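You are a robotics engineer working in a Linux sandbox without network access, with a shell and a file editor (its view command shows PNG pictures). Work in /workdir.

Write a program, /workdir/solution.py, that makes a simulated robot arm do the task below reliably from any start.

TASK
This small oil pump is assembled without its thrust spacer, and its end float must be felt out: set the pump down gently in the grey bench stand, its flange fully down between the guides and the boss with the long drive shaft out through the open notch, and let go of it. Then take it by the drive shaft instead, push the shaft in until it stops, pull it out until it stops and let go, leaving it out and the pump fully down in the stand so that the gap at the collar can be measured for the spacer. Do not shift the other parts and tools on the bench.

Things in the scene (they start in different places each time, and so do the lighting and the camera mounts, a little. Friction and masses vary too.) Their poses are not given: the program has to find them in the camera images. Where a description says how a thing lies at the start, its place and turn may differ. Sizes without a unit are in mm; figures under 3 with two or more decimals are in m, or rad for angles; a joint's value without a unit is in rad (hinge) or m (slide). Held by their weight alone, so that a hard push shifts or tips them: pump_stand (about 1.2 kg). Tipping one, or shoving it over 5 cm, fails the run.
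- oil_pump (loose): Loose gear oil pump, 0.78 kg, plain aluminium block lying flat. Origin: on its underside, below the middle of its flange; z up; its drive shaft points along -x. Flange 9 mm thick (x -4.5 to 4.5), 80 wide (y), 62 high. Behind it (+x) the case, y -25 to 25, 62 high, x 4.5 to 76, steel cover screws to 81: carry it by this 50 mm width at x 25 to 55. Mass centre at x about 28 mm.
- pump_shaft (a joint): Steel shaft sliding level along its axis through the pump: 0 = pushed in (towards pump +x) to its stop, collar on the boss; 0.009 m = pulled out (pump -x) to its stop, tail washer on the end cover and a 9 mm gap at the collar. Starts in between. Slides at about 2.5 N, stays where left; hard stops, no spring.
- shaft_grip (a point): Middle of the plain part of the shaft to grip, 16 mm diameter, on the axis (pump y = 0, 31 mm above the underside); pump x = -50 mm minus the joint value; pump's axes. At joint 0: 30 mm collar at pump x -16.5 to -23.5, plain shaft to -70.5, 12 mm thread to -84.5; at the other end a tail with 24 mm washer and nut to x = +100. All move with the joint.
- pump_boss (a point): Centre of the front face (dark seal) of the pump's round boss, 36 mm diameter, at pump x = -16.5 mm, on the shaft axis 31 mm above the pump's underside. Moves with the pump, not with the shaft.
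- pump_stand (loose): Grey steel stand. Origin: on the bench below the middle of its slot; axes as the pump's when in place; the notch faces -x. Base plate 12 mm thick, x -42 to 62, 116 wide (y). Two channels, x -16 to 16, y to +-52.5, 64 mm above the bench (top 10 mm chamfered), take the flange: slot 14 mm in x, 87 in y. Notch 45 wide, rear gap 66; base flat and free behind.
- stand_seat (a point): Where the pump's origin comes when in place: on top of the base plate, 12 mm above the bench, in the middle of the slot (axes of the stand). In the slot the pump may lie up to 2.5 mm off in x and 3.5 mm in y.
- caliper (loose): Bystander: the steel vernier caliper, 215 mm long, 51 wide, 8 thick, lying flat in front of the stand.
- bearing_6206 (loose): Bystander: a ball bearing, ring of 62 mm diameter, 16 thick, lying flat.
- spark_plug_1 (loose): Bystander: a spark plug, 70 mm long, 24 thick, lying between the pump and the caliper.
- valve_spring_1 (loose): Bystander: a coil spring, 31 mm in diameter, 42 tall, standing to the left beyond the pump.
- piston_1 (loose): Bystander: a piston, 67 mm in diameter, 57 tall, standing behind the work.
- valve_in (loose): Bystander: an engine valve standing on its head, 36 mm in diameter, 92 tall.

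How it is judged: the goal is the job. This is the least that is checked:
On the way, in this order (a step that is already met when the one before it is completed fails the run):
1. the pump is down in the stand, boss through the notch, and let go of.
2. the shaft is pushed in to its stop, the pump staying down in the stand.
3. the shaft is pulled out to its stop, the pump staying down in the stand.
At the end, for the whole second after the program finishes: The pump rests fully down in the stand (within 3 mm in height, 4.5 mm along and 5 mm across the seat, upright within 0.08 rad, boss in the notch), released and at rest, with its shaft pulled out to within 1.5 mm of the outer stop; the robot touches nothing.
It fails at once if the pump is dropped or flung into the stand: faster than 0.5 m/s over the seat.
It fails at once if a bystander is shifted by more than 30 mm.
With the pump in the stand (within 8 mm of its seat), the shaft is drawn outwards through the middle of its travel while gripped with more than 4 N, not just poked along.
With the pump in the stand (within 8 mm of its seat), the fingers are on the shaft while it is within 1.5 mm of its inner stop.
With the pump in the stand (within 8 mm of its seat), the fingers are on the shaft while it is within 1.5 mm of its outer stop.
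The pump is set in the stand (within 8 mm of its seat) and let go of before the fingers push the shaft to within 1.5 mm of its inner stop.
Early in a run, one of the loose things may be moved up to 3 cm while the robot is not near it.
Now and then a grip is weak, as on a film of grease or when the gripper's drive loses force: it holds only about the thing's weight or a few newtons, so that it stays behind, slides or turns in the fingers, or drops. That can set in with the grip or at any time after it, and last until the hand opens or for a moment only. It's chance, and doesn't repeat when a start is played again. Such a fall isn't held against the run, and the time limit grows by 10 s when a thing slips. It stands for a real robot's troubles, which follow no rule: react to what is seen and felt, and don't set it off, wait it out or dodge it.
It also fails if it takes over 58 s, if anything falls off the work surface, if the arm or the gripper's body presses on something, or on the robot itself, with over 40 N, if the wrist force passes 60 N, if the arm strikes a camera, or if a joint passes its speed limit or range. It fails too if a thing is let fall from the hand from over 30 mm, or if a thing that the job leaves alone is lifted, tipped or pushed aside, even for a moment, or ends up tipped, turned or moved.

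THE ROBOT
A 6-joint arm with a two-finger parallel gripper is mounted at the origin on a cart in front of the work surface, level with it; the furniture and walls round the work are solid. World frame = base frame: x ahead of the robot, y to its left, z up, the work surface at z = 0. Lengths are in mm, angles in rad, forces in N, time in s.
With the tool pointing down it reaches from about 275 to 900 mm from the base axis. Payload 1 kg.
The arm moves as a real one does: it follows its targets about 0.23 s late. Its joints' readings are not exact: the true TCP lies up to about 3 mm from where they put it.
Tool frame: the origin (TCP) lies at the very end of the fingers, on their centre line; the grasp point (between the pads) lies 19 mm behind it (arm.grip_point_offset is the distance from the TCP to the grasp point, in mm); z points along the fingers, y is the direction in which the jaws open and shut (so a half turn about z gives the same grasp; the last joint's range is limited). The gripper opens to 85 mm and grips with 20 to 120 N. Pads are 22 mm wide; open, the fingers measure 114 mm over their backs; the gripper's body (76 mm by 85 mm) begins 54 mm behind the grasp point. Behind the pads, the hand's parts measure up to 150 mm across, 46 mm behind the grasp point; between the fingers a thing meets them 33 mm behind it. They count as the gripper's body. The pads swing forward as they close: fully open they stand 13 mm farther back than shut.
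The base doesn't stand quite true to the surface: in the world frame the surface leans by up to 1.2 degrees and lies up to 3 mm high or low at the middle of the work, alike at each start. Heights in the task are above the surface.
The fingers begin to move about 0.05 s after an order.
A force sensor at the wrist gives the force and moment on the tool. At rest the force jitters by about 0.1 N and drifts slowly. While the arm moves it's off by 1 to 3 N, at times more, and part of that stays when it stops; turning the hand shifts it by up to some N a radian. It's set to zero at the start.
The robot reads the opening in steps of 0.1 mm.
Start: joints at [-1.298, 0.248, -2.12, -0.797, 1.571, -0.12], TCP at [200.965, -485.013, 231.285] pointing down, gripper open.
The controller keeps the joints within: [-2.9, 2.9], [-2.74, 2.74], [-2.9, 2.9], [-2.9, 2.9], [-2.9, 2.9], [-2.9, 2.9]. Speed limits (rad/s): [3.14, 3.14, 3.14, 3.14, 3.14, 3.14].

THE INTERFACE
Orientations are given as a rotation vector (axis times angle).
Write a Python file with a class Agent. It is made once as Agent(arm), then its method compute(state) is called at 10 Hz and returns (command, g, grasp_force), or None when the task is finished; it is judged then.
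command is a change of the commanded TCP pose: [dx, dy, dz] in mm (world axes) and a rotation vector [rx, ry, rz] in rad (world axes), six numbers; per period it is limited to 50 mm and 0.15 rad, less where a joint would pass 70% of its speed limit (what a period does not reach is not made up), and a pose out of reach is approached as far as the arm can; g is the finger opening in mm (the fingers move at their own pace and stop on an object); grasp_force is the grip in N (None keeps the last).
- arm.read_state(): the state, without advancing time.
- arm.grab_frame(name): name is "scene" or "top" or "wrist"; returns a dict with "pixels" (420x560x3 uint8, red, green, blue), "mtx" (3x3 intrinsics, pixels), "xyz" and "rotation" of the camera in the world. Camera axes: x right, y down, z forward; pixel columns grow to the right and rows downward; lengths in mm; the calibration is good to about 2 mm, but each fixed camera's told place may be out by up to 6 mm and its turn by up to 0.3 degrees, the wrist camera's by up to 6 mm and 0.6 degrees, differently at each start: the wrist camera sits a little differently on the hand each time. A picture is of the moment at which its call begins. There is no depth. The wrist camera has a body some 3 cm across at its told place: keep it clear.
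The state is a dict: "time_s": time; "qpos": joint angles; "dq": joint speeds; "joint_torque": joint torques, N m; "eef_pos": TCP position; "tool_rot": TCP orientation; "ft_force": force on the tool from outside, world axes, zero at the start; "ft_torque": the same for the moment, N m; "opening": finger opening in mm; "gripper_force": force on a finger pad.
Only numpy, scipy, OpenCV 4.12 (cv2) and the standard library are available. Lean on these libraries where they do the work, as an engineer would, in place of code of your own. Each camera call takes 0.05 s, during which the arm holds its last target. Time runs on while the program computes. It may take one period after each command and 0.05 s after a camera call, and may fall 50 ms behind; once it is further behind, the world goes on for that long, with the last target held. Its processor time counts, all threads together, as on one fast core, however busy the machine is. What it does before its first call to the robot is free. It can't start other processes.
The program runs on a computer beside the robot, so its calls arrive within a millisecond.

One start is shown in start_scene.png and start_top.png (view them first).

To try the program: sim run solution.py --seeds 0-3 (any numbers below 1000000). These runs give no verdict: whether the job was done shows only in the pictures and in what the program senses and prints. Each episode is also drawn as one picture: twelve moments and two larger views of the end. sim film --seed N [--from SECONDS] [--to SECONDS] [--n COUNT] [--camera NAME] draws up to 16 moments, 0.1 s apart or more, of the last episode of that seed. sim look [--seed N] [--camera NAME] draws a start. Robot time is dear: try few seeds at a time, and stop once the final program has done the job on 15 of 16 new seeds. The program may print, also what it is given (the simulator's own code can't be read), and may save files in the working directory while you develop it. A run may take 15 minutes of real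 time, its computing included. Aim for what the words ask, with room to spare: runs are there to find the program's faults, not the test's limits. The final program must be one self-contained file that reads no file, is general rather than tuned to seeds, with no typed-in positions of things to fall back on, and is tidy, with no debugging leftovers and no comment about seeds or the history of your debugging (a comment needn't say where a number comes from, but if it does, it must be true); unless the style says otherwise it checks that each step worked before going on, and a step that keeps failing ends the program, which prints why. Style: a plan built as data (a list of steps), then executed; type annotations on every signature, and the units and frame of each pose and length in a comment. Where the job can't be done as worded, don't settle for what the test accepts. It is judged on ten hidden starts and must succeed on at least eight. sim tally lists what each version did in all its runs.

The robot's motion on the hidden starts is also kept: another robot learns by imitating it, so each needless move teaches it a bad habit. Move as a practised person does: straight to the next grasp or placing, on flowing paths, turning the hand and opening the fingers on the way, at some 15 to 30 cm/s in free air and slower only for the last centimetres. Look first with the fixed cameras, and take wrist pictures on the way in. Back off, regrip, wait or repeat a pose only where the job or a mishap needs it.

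View /workdir/start_scene.png

View /workdir/start_top.png

```bash
cd /workdir; ls -la; sim --help; which python python3; python3 -c "import cv2,scipy,numpy;print(cv2.__version__,scipy.__version__,numpy.__version__)"; nproc
```

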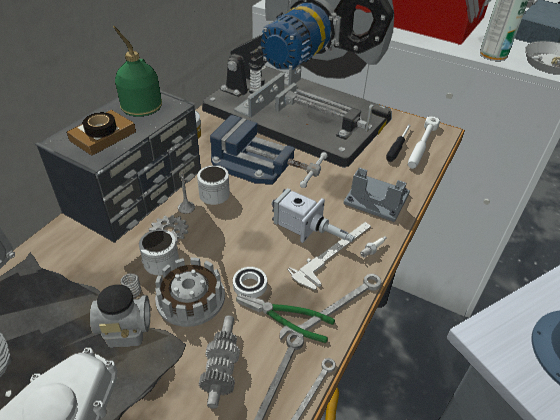

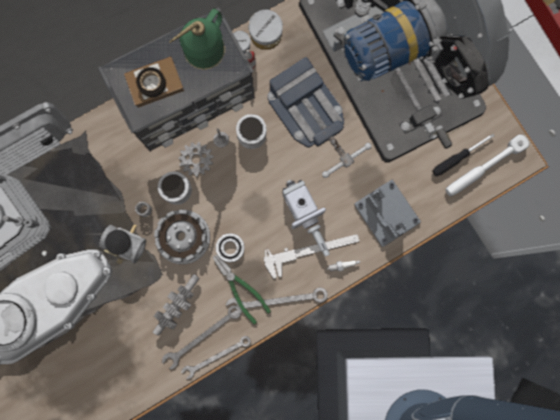

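```text
total 748
drwxr-xr-x  3 agent agent   4096 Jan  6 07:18 .
drwxr-xr-x 23 root  root    4096 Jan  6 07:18 ..
drwxr-xr-x  2 agent agent   4096 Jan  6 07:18 pics
-rw-r--r--  1 agent agent 410711 Jan  1  1970 start_scene.png
-rw-r--r--  1 agent agent 339752 Jan  1  1970 start_top.png
usage: sim [-h] {run,look,film,tally} ...

positional arguments:
  {run,look,film,tally}

options:
  -h, --help            show this help message and exit
/bin/python
/bin/python3
4.12.0 1.16.1 2.3.5
4
```

```bash
cd /workdir; sim run --help; sim look --help; sim film --help; sim tally --help; ls pics; for s in 1 2 3 4 5 6; do sim look --seed $s; done; ls pics
```

```text
usage: sim run [-h] [--seeds SEEDS] [--film] program

positional arguments:
  program

options:
  -h, --help     show this help message and exit
  --seeds SEEDS
  --film
usage: sim look [-h] [--seed SEED] [--camera CAMERA]

options:
  -h, --help       show this help message and exit
  --seed SEED
  --camera CAMERA
usage: sim film [-h] [--seed SEED] [--from START] [--to STOP] [--n N]
                [--camera CAMERA]

options:
  -h, --help       show this help message and exit
  --seed SEED
  --from START
  --to STOP
  --n N
  --camera CAMERA
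usage: sim tally [-h] [program]

positional arguments:
  program

options:
  -h, --help  show this help message and exit
picture: /workdir/pics/look_1.png
picture: /workdir/pics/look_2.png
picture: /workdir/pics/look_3.png
picture: /workdir/pics/look_4.png
picture: /workdir/pics/look_5.png
picture: /workdir/pics/look_6.png
look_1.png
look_2.png
look_3.png
look_4.png
look_5.png
look_6.png
```

```bash
cd /workdir; mkdir -p data; cat > grab.py <<'E'
import numpy as np, pickle, time, os, glob
class Agent:
    def __init__(self, arm):
        self.arm=arm
        d={n:arm.grab_frame(n) for n in ("scene","top","wrist")}
        d['state']=arm.read_state()
        k=len(glob.glob('/workdir/data/s_*.pkl'))
        pickle.dump(d,open('/workdir/data/s_%d_%d.pkl'%(k,os.getpid()),'wb'))
        print(k,os.getpid(),[a for a in dir(arm) if not a.startswith('_')], arm.grip_point_offset)
        print(d['state'])
        for n in ("scene","top","wrist"): print(n,{k:v for k,v in d[n].items() if k!='pixels'})
    def compute(self,s): return None
E
sim run grab.py --seeds 0-3; ls data; python -c "
import cv2;print(cv2.imread('pics/look_1.png').shape)"
```

View /workdir/pics/look_1.png

```text
seed 0: ran (1.45 s)
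  peaks (forces smoothed over 0.04 s; joint_speed as a share of its limit): {'wrist_N': 0.56, 'joint_speed': 0.01}
  printed:
    3 939 ['IKError', 'grab_frame', 'grip_point_offset', 'read_state'] 18.700000000000003
    {'time_s': 0.15, 'qpos': array([-1.29803451,  0.25322892, -2.12670782, -0.79097072,  1.5708448 ,
           -0.12010083]), 'dq': array([-2.33207827e-03,  9.15318640e-03, -1.62598302e-02,  1.41171995e-02,
           -1.24867733e-03, -4.69446048e-05]), 'joint_torque': array([-1.51468359e-01, -2.10065108e+01,  1.20174827e+01, -3.41188342e+00,
            8.76389651e-03,  1.69578181e-02]), 'eef_pos': array([ 199.69711667, -480.3162194 ,  224.50219329]), 'tool_rot': array([-2.60235163,  1.73852876,  0.02153052]), 'ft_force': array([-0.02242119,  0.01103452,  0.33269962]), 'ft_torque': array([-0.00997377,  0.01014727, -0.00544057]), 'gripper_force': 0.0, 'opening': 85.351}
    scene {'mtx': array([[496.86091362,   0.        , 274.56459734],
           [  0.        , 496.86091362, 210.30004144],
           [  0.        ,   0.        ,   1.        ]]), 'xyz': array([-112.37976576,  659.59135649,  709.21396838]), 'rotation': array([-1.20717431,  2.27432073, -0.95177135])}
    top {'mtx': array([[607.76725504,   0.        , 275.88062014],
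           [  0.        , 607.76725504, 207.47939857],
           [  0.        ,   0.        ,   1.        ]]), 'xyz': array([ 327.74040281,  324.96566975, 1354.48994473]), 'rotation': array([-2.15367663,  2.14804184, -0.14578902])}
    wrist {'mtx': array([[385.33024266,   0.        , 277.97411531],
           [  0.        , 385.33024266, 211.64389412],
           [  0.        ,   0.        ,   1.        ]]), 'xyz': array([ 205.41694227, -557.81472337,  368.79160517]), 'rotation': array([ 0.5974564 , -2.99129255, -0.46062233])}
seed 1: ran (1.45 s)
  peaks (forces smoothed over 0.04 s; joint_speed as a share of its limit): {'wrist_N': 0.56, 'joint_speed': 0.01}
  printed:
    0 941 ['IKError', 'grab_frame', 'grip_point_offset', 'read_state'] 18.700000000000003
    {'time_s': 0.15, 'qpos': array([-1.29805589,  0.25320898, -2.126704  , -0.79098174,  1.57085211,
           -0.12009268]), 'dq': array([-0.00154525,  0.00992838, -0.0143432 ,  0.01141163, -0.0011232 ,
            0.00018929]), 'joint_torque': array([-1.32878486e-01, -2.09792627e+01,  1.20444669e+01, -3.40477117e+00,
            2.59324873e-03, -1.76245086e-02]), 'eef_pos': array([ 199.68999123, -480.32558816,  224.51606463]), 'tool_rot': array([-2.6023403 ,  1.73857691,  0.02148176]), 'ft_force': array([-0.11374735,  0.23077226,  0.42870287]), 'ft_torque': array([-0.0096813 , -0.00325335,  0.00807366]), 'gripper_force': 0.0, 'opening': 85.351}
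    scene {'mtx': array([[496.86091362,   0.        , 274.56459734],
           [  0.        , 496.86091362, 210.30004144],
           [  0.        ,   0.        ,   1.        ]]), 'xyz': array([-96.22755825, 677.9699787 , 712.03595265]), 'rotation': array([-1.26824234,  2.23120316, -0.95351508])}
    top {'mtx': array([[607.76725504,   0.        , 275.88062014],
           [  0.        , 607.76725504, 207.47939857],
           [  0.        ,   0.        ,   1.        ]]), 'xyz': array([ 327.54757937,  314.28525456, 1349.98056882]), 'rotation': array([-2.14489682,  2.18630389, -0.1241307 ])}
    wrist {'mtx': array([[385.33024266,   0.        , 277.97411531],
           [  0.        , 385.33024266, 211.64389412],
           [  0.        ,   0.        ,   1.        ]]), 'xyz': array([ 205.400314  , -557.81965997,  368.79110963]), 'rotation': array([ 0.5974564 , -2.99129255, -0.46062233])}
seed 2: ran (1.45 s)
  peaks (forces smoothed over 0.04 s; joint_speed as a share of its limit): {'wrist_N': 0.56, 'joint_speed': 0.01}
  printed:
    2 940 ['IKError', 'grab_frame', 'grip_point_offset', 'read_state'] 18.700000000000003
    {'time_s': 0.15, 'qpos': array([-1.29803172,  0.25321519, -2.12669194, -0.79099361,  1.57086086,
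           -0.12010428]), 'dq': array([ 0.00293438,  0.01010773, -0.01744641,  0.01557727,  0.0005323 ,
            0.00104421]), 'joint_torque': array([-1.77664388e-01, -2.09824988e+01,  1.19907892e+01, -3.41088637e+00,
            4.18402243e-03, -6.61635511e-05]), 'eef_pos': array([ 199.70566493, -480.3279192 ,  224.51999716]), 'tool_rot': array([-2.60237566,  1.73853335,  0.02145194]), 'ft_force': array([-0.31313384, -0.28763831,  0.05925942]), 'ft_torque': array([-0.00770992, -0.01257377,  0.00864339]), 'gripper_force': 0.0, 'opening': 85.351}
    scene {'mtx': array([[496.86091362,   0.        , 274.56459734],
           [  0.        , 496.86091362, 210.30004144],
           [  0.        ,   0.        ,   1.        ]]), 'xyz': array([-117.1037416 ,  659.27197314,  717.77312389]), 'rotation': array([-1.26095827,  2.24907157, -0.95544479])}
    top {'mtx': array([[607.76725504,   0.        , 275.88062014],
           [  0.        , 607.76725504, 207.47939857],
           [  0.        ,   0.        ,   1.        ]]), 'xyz': array([ 313.6212059 ,  306.69546225, 1378.73727051]), 'rotation': array([-2.11755763,  2.18160342, -0.13456839])}
    wrist {'mtx': array([[385.33024266,   0.        , 277.97411531],
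           [  0.        , 385.33024266, 211.64389412],
           [  0.        ,   0.        ,   1.        ]]), 'xyz': array([ 205.37893443, -557.83747528,  368.79305531]), 'rotation': array([ 0.5974564 , -2.99129255, -0.46062233])}
seed 3: ran (1.45 s)
  peaks (forces smoothed over 0.04 s; joint_speed as a share of its limit): {'wrist_N': 0.56, 'joint_speed': 0.01}
  printed:
    1 943 ['IKError', 'grab_frame', 'grip_point_offset', 'read_state'] 18.700000000000003
    {'time_s': 0.15, 'qpos': array([-1.29802848,  0.25325507, -2.12669994, -0.79099752,  1.57085444,
           -0.12011921]), 'dq': array([-0.00166025,  0.00882275, -0.01603293,  0.01344256,  0.00034249,
            0.00113762]), 'joint_torque': array([-1.26677266e-01, -2.09713113e+01,  1.20478180e+01, -3.41022225e+00,
           -1.08641941e-02,  2.03534132e-03]), 'eef_pos': array([ 199.70427498, -480.32215342,  224.49680662]), 'tool_rot': array([-2.60237133,  1.73849617,  0.02151045]), 'ft_force': array([-0.33041015, -0.27323955,  0.24178686]), 'ft_torque': array([-0.00999957,  0.00370559, -0.0096043 ]), 'gripper_force': 0.0, 'opening': 85.351}
    scene {'mtx': array([[496.86091362,   0.        , 274.56459734],
           [  0.        , 496.86091362, 210.30004144],
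           [  0.        ,   0.        ,   1.        ]]), 'xyz': array([-107.58042273,  670.93834867,  722.12919384]), 'rotation': array([-1.30550253,  2.22553186, -0.96098997])}
    top {'mtx': array([[607.76725504,   0.        , 275.88062014],
           [  0.        , 607.76725504, 207.47939857],
           [  0.        ,   0.        ,   1.        ]]), 'xyz': array([ 328.90614087,  306.28073011, 1373.7582987 ]), 'rotation': array([-2.14374375,  2.17133768, -0.12204986])}
    wrist {'mtx': array([[385.33024266,   0.        , 277.97411531],
           [  0.        , 385.33024266, 211.64389412],
           [  0.        ,   0.        ,   1.        ]]), 'xyz': array([ 205.40402069, -557.81742594,  368.79095331]), 'rotation': array([ 0.5974564 , -2.99129255, -0.46062233])}
4 run
s_0_941.pkl
s_1_943.pkl
s_2_940.pkl
s_3_939.pkl
(420, 560, 3)
```

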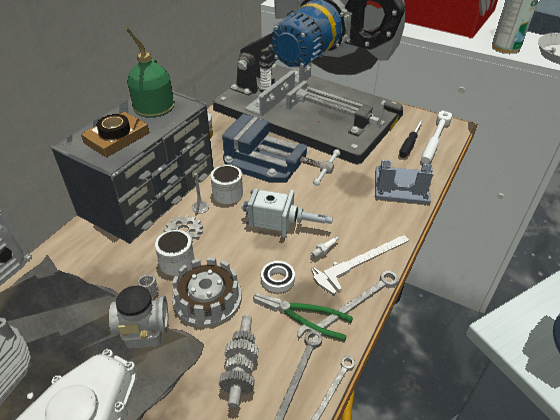

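```bash
cd /workdir; for s in $(seq 1 12); do sim look --seed $s --camera top >/dev/null; cp pics/look_$s*.png /tmp/ 2>/dev/null; done; ls pics
```

```text
look_1.png
look_10.png
look_11.png
look_12.png
look_13.png
look_14.png
look_15.png
look_16.png
look_17.png
look_18.png
look_2.png
look_3.png
look_4.png
look_5.png
look_6.png
look_7.png
look_8.png
look_9.png
```

```bash
cd /workdir; mkdir -p looks; for s in $(seq 1 16); do for c in top scene; do p=$(sim look --seed $s --camera $c | awk '{print $2}'); mv $p looks/${c}_$s.png; done; done; rm pics/*; python -c "
import cv2,numpy as np
for c,(x0,y0,x1,y1) in dict(top=(230,130,450,310),scene=(220,130,460,310)).items():
    ims=[cv2.resize(cv2.imread(f'looks/{c}_{s}.png')[y0:y1,x0:x1],None,fx=2,fy=2,interpolation=cv2.INTER_CUBIC) for s in range(1,17)]
    cv2.imwrite(f'/tmp/{c}.png',np.vstack([np.hstack(ims[i*4:i*4+4]) for i in range(4)]))
"
```

View /tmp/top.png

View /tmp/scene.png

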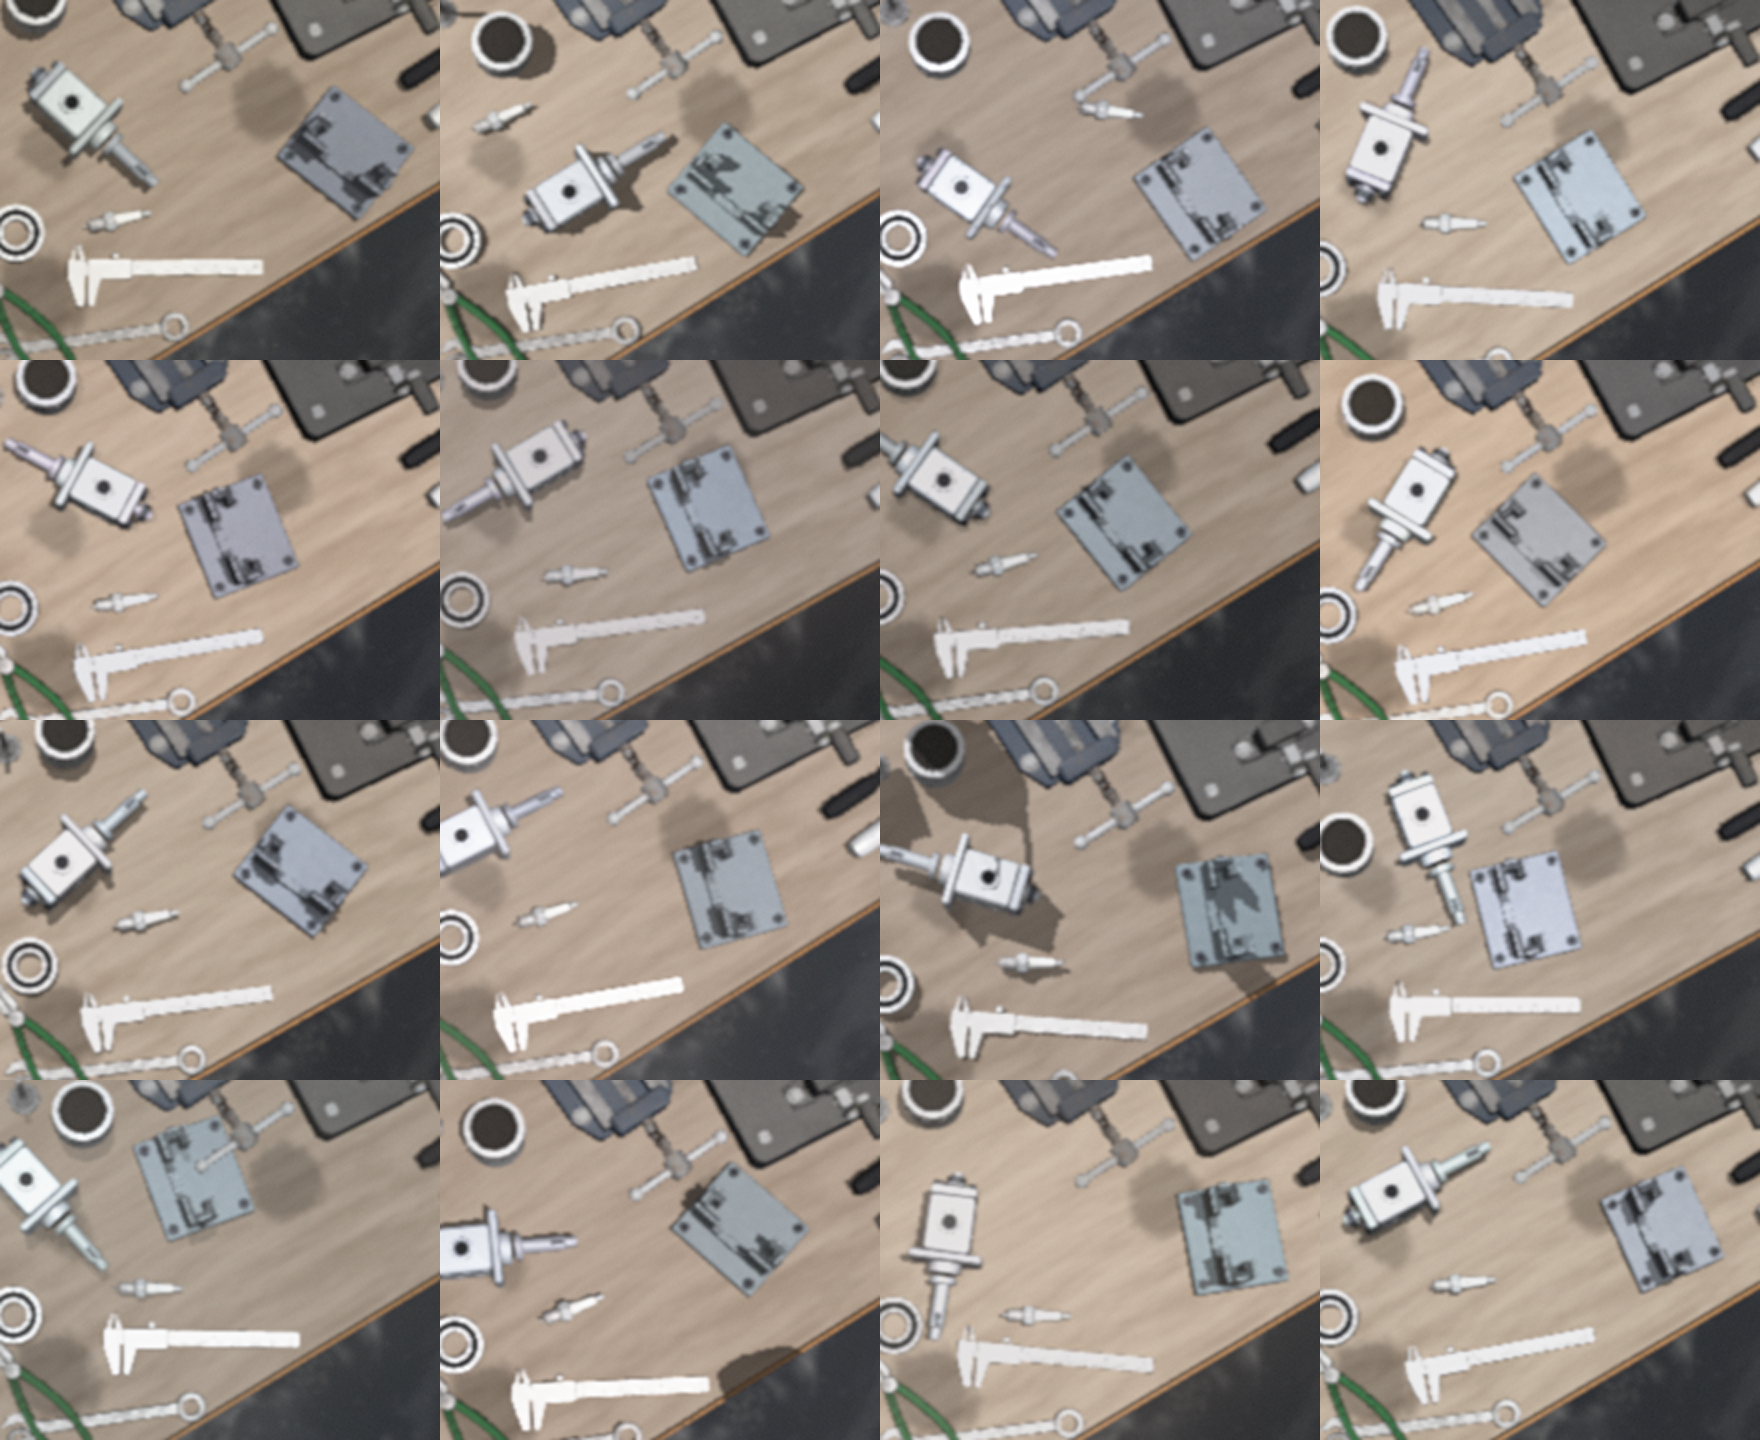

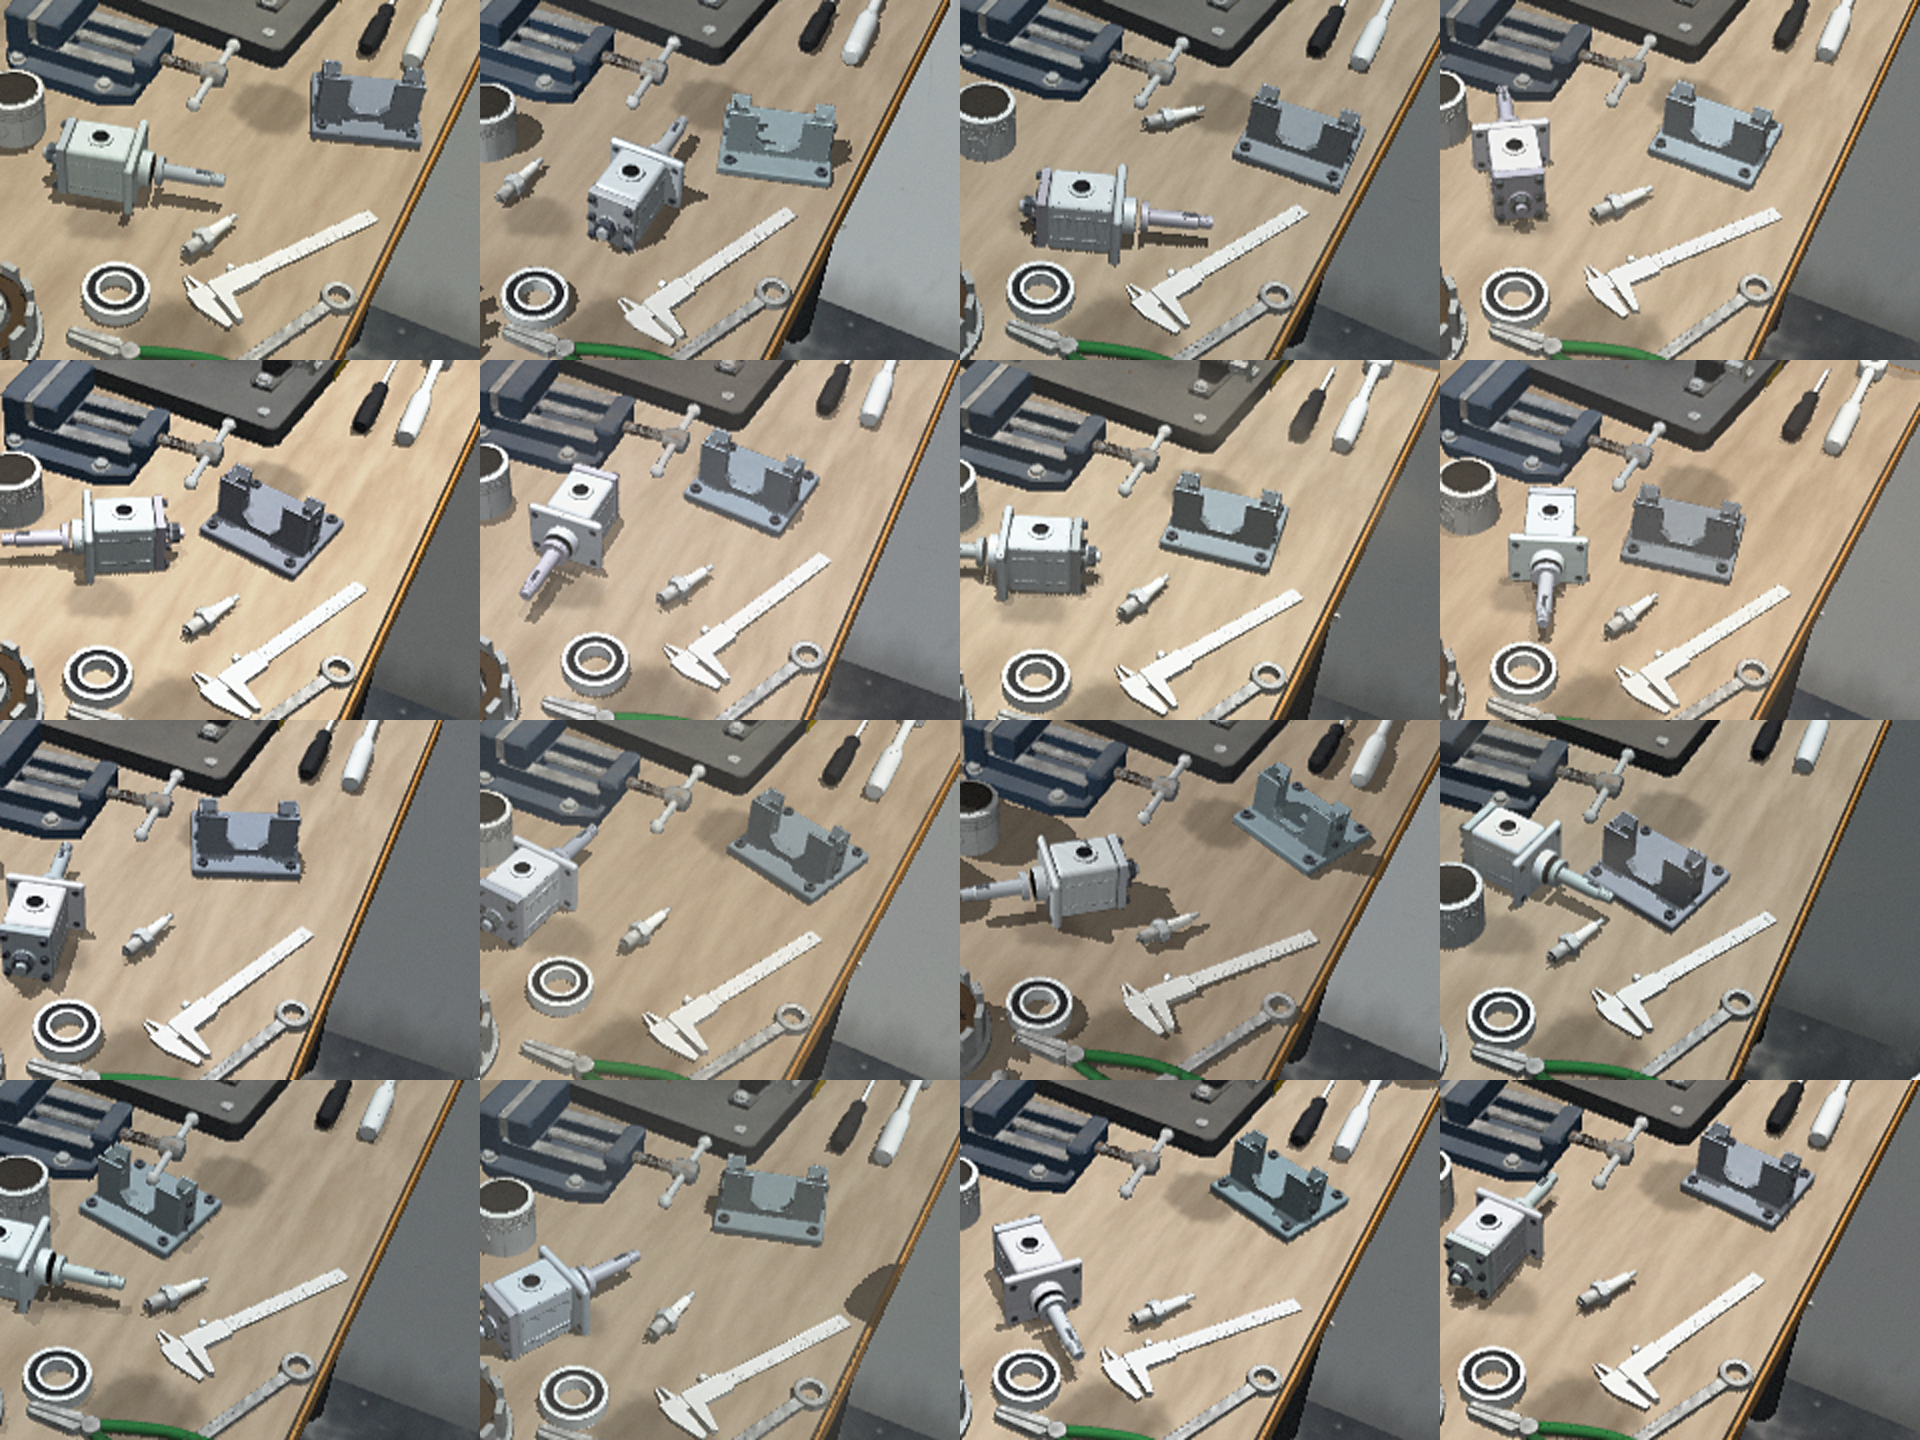

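```bash
cd /workdir; cat > /tmp/a.py <<'E'
import pickle,cv2,numpy as np
from scipy.spatial.transform import Rotation as R
np.set_printoptions(precision=3,suppress=True)
d=pickle.load(open('data/s_0_941.pkl','rb'))
s=d['state'];Rt=R.from_rotvec(s['tool_rot']).as_matrix()
w=d['wrist'];Rc=R.from_rotvec(w['rotation']).as_matrix()
print(Rt);print(Rt.T@(w['xyz']-s['eef_pos']));print(Rt.T@Rc)
def rect(f,z=0):
    Rc=R.from_rotvec(f['rotation']).as_matrix()
    xs=np.arange(1000,100,-1.);ys=np.arange(600,-400,-1.)
    Y,X=np.meshgrid(ys,xs)
    P=(np.stack([X,Y,X*0+z],-1)-f['xyz'])@Rc@f['mtx'].T
    im=cv2.remap(f['pixels'],(P[...,0]/P[...,2]).astype('f4'),(P[...,1]/P[...,2]).astype('f4'),cv2.INTER_CUBIC)[...,::-1].copy()
    for x in range(200,1000,100): cv2.line(im,(0,1000-x),(1000,1000-x),(0,255,255),1);cv2.putText(im,str(x),(0,1000-x),0,.5,(0,0,255))
    for y in range(-300,600,100): cv2.line(im,(600-y,0),(600-y,900),(0,255,255),1);cv2.putText(im,str(y),(600-y,15),0,.5,(0,0,255))
    return im
cv2.imwrite('/tmp/r.png',rect(d['top']))
cv2.imwrite('/tmp/w.png',cv2.resize(w['pixels'][...,::-1],None,fx=2,fy=2))
E
python /tmp/a.py; ls pics
```

View /tmp/r.png

View /tmp/w.png

```text
[[ 0.383 -0.924 -0.005]
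 [-0.924 -0.383  0.017]
 [-0.018 -0.002 -1.   ]]
[  71.168   24.067 -145.633]
[[ 0.001 -0.959 -0.283]
 [ 1.     0.001 -0.   ]
 [ 0.001 -0.283  0.959]]
```

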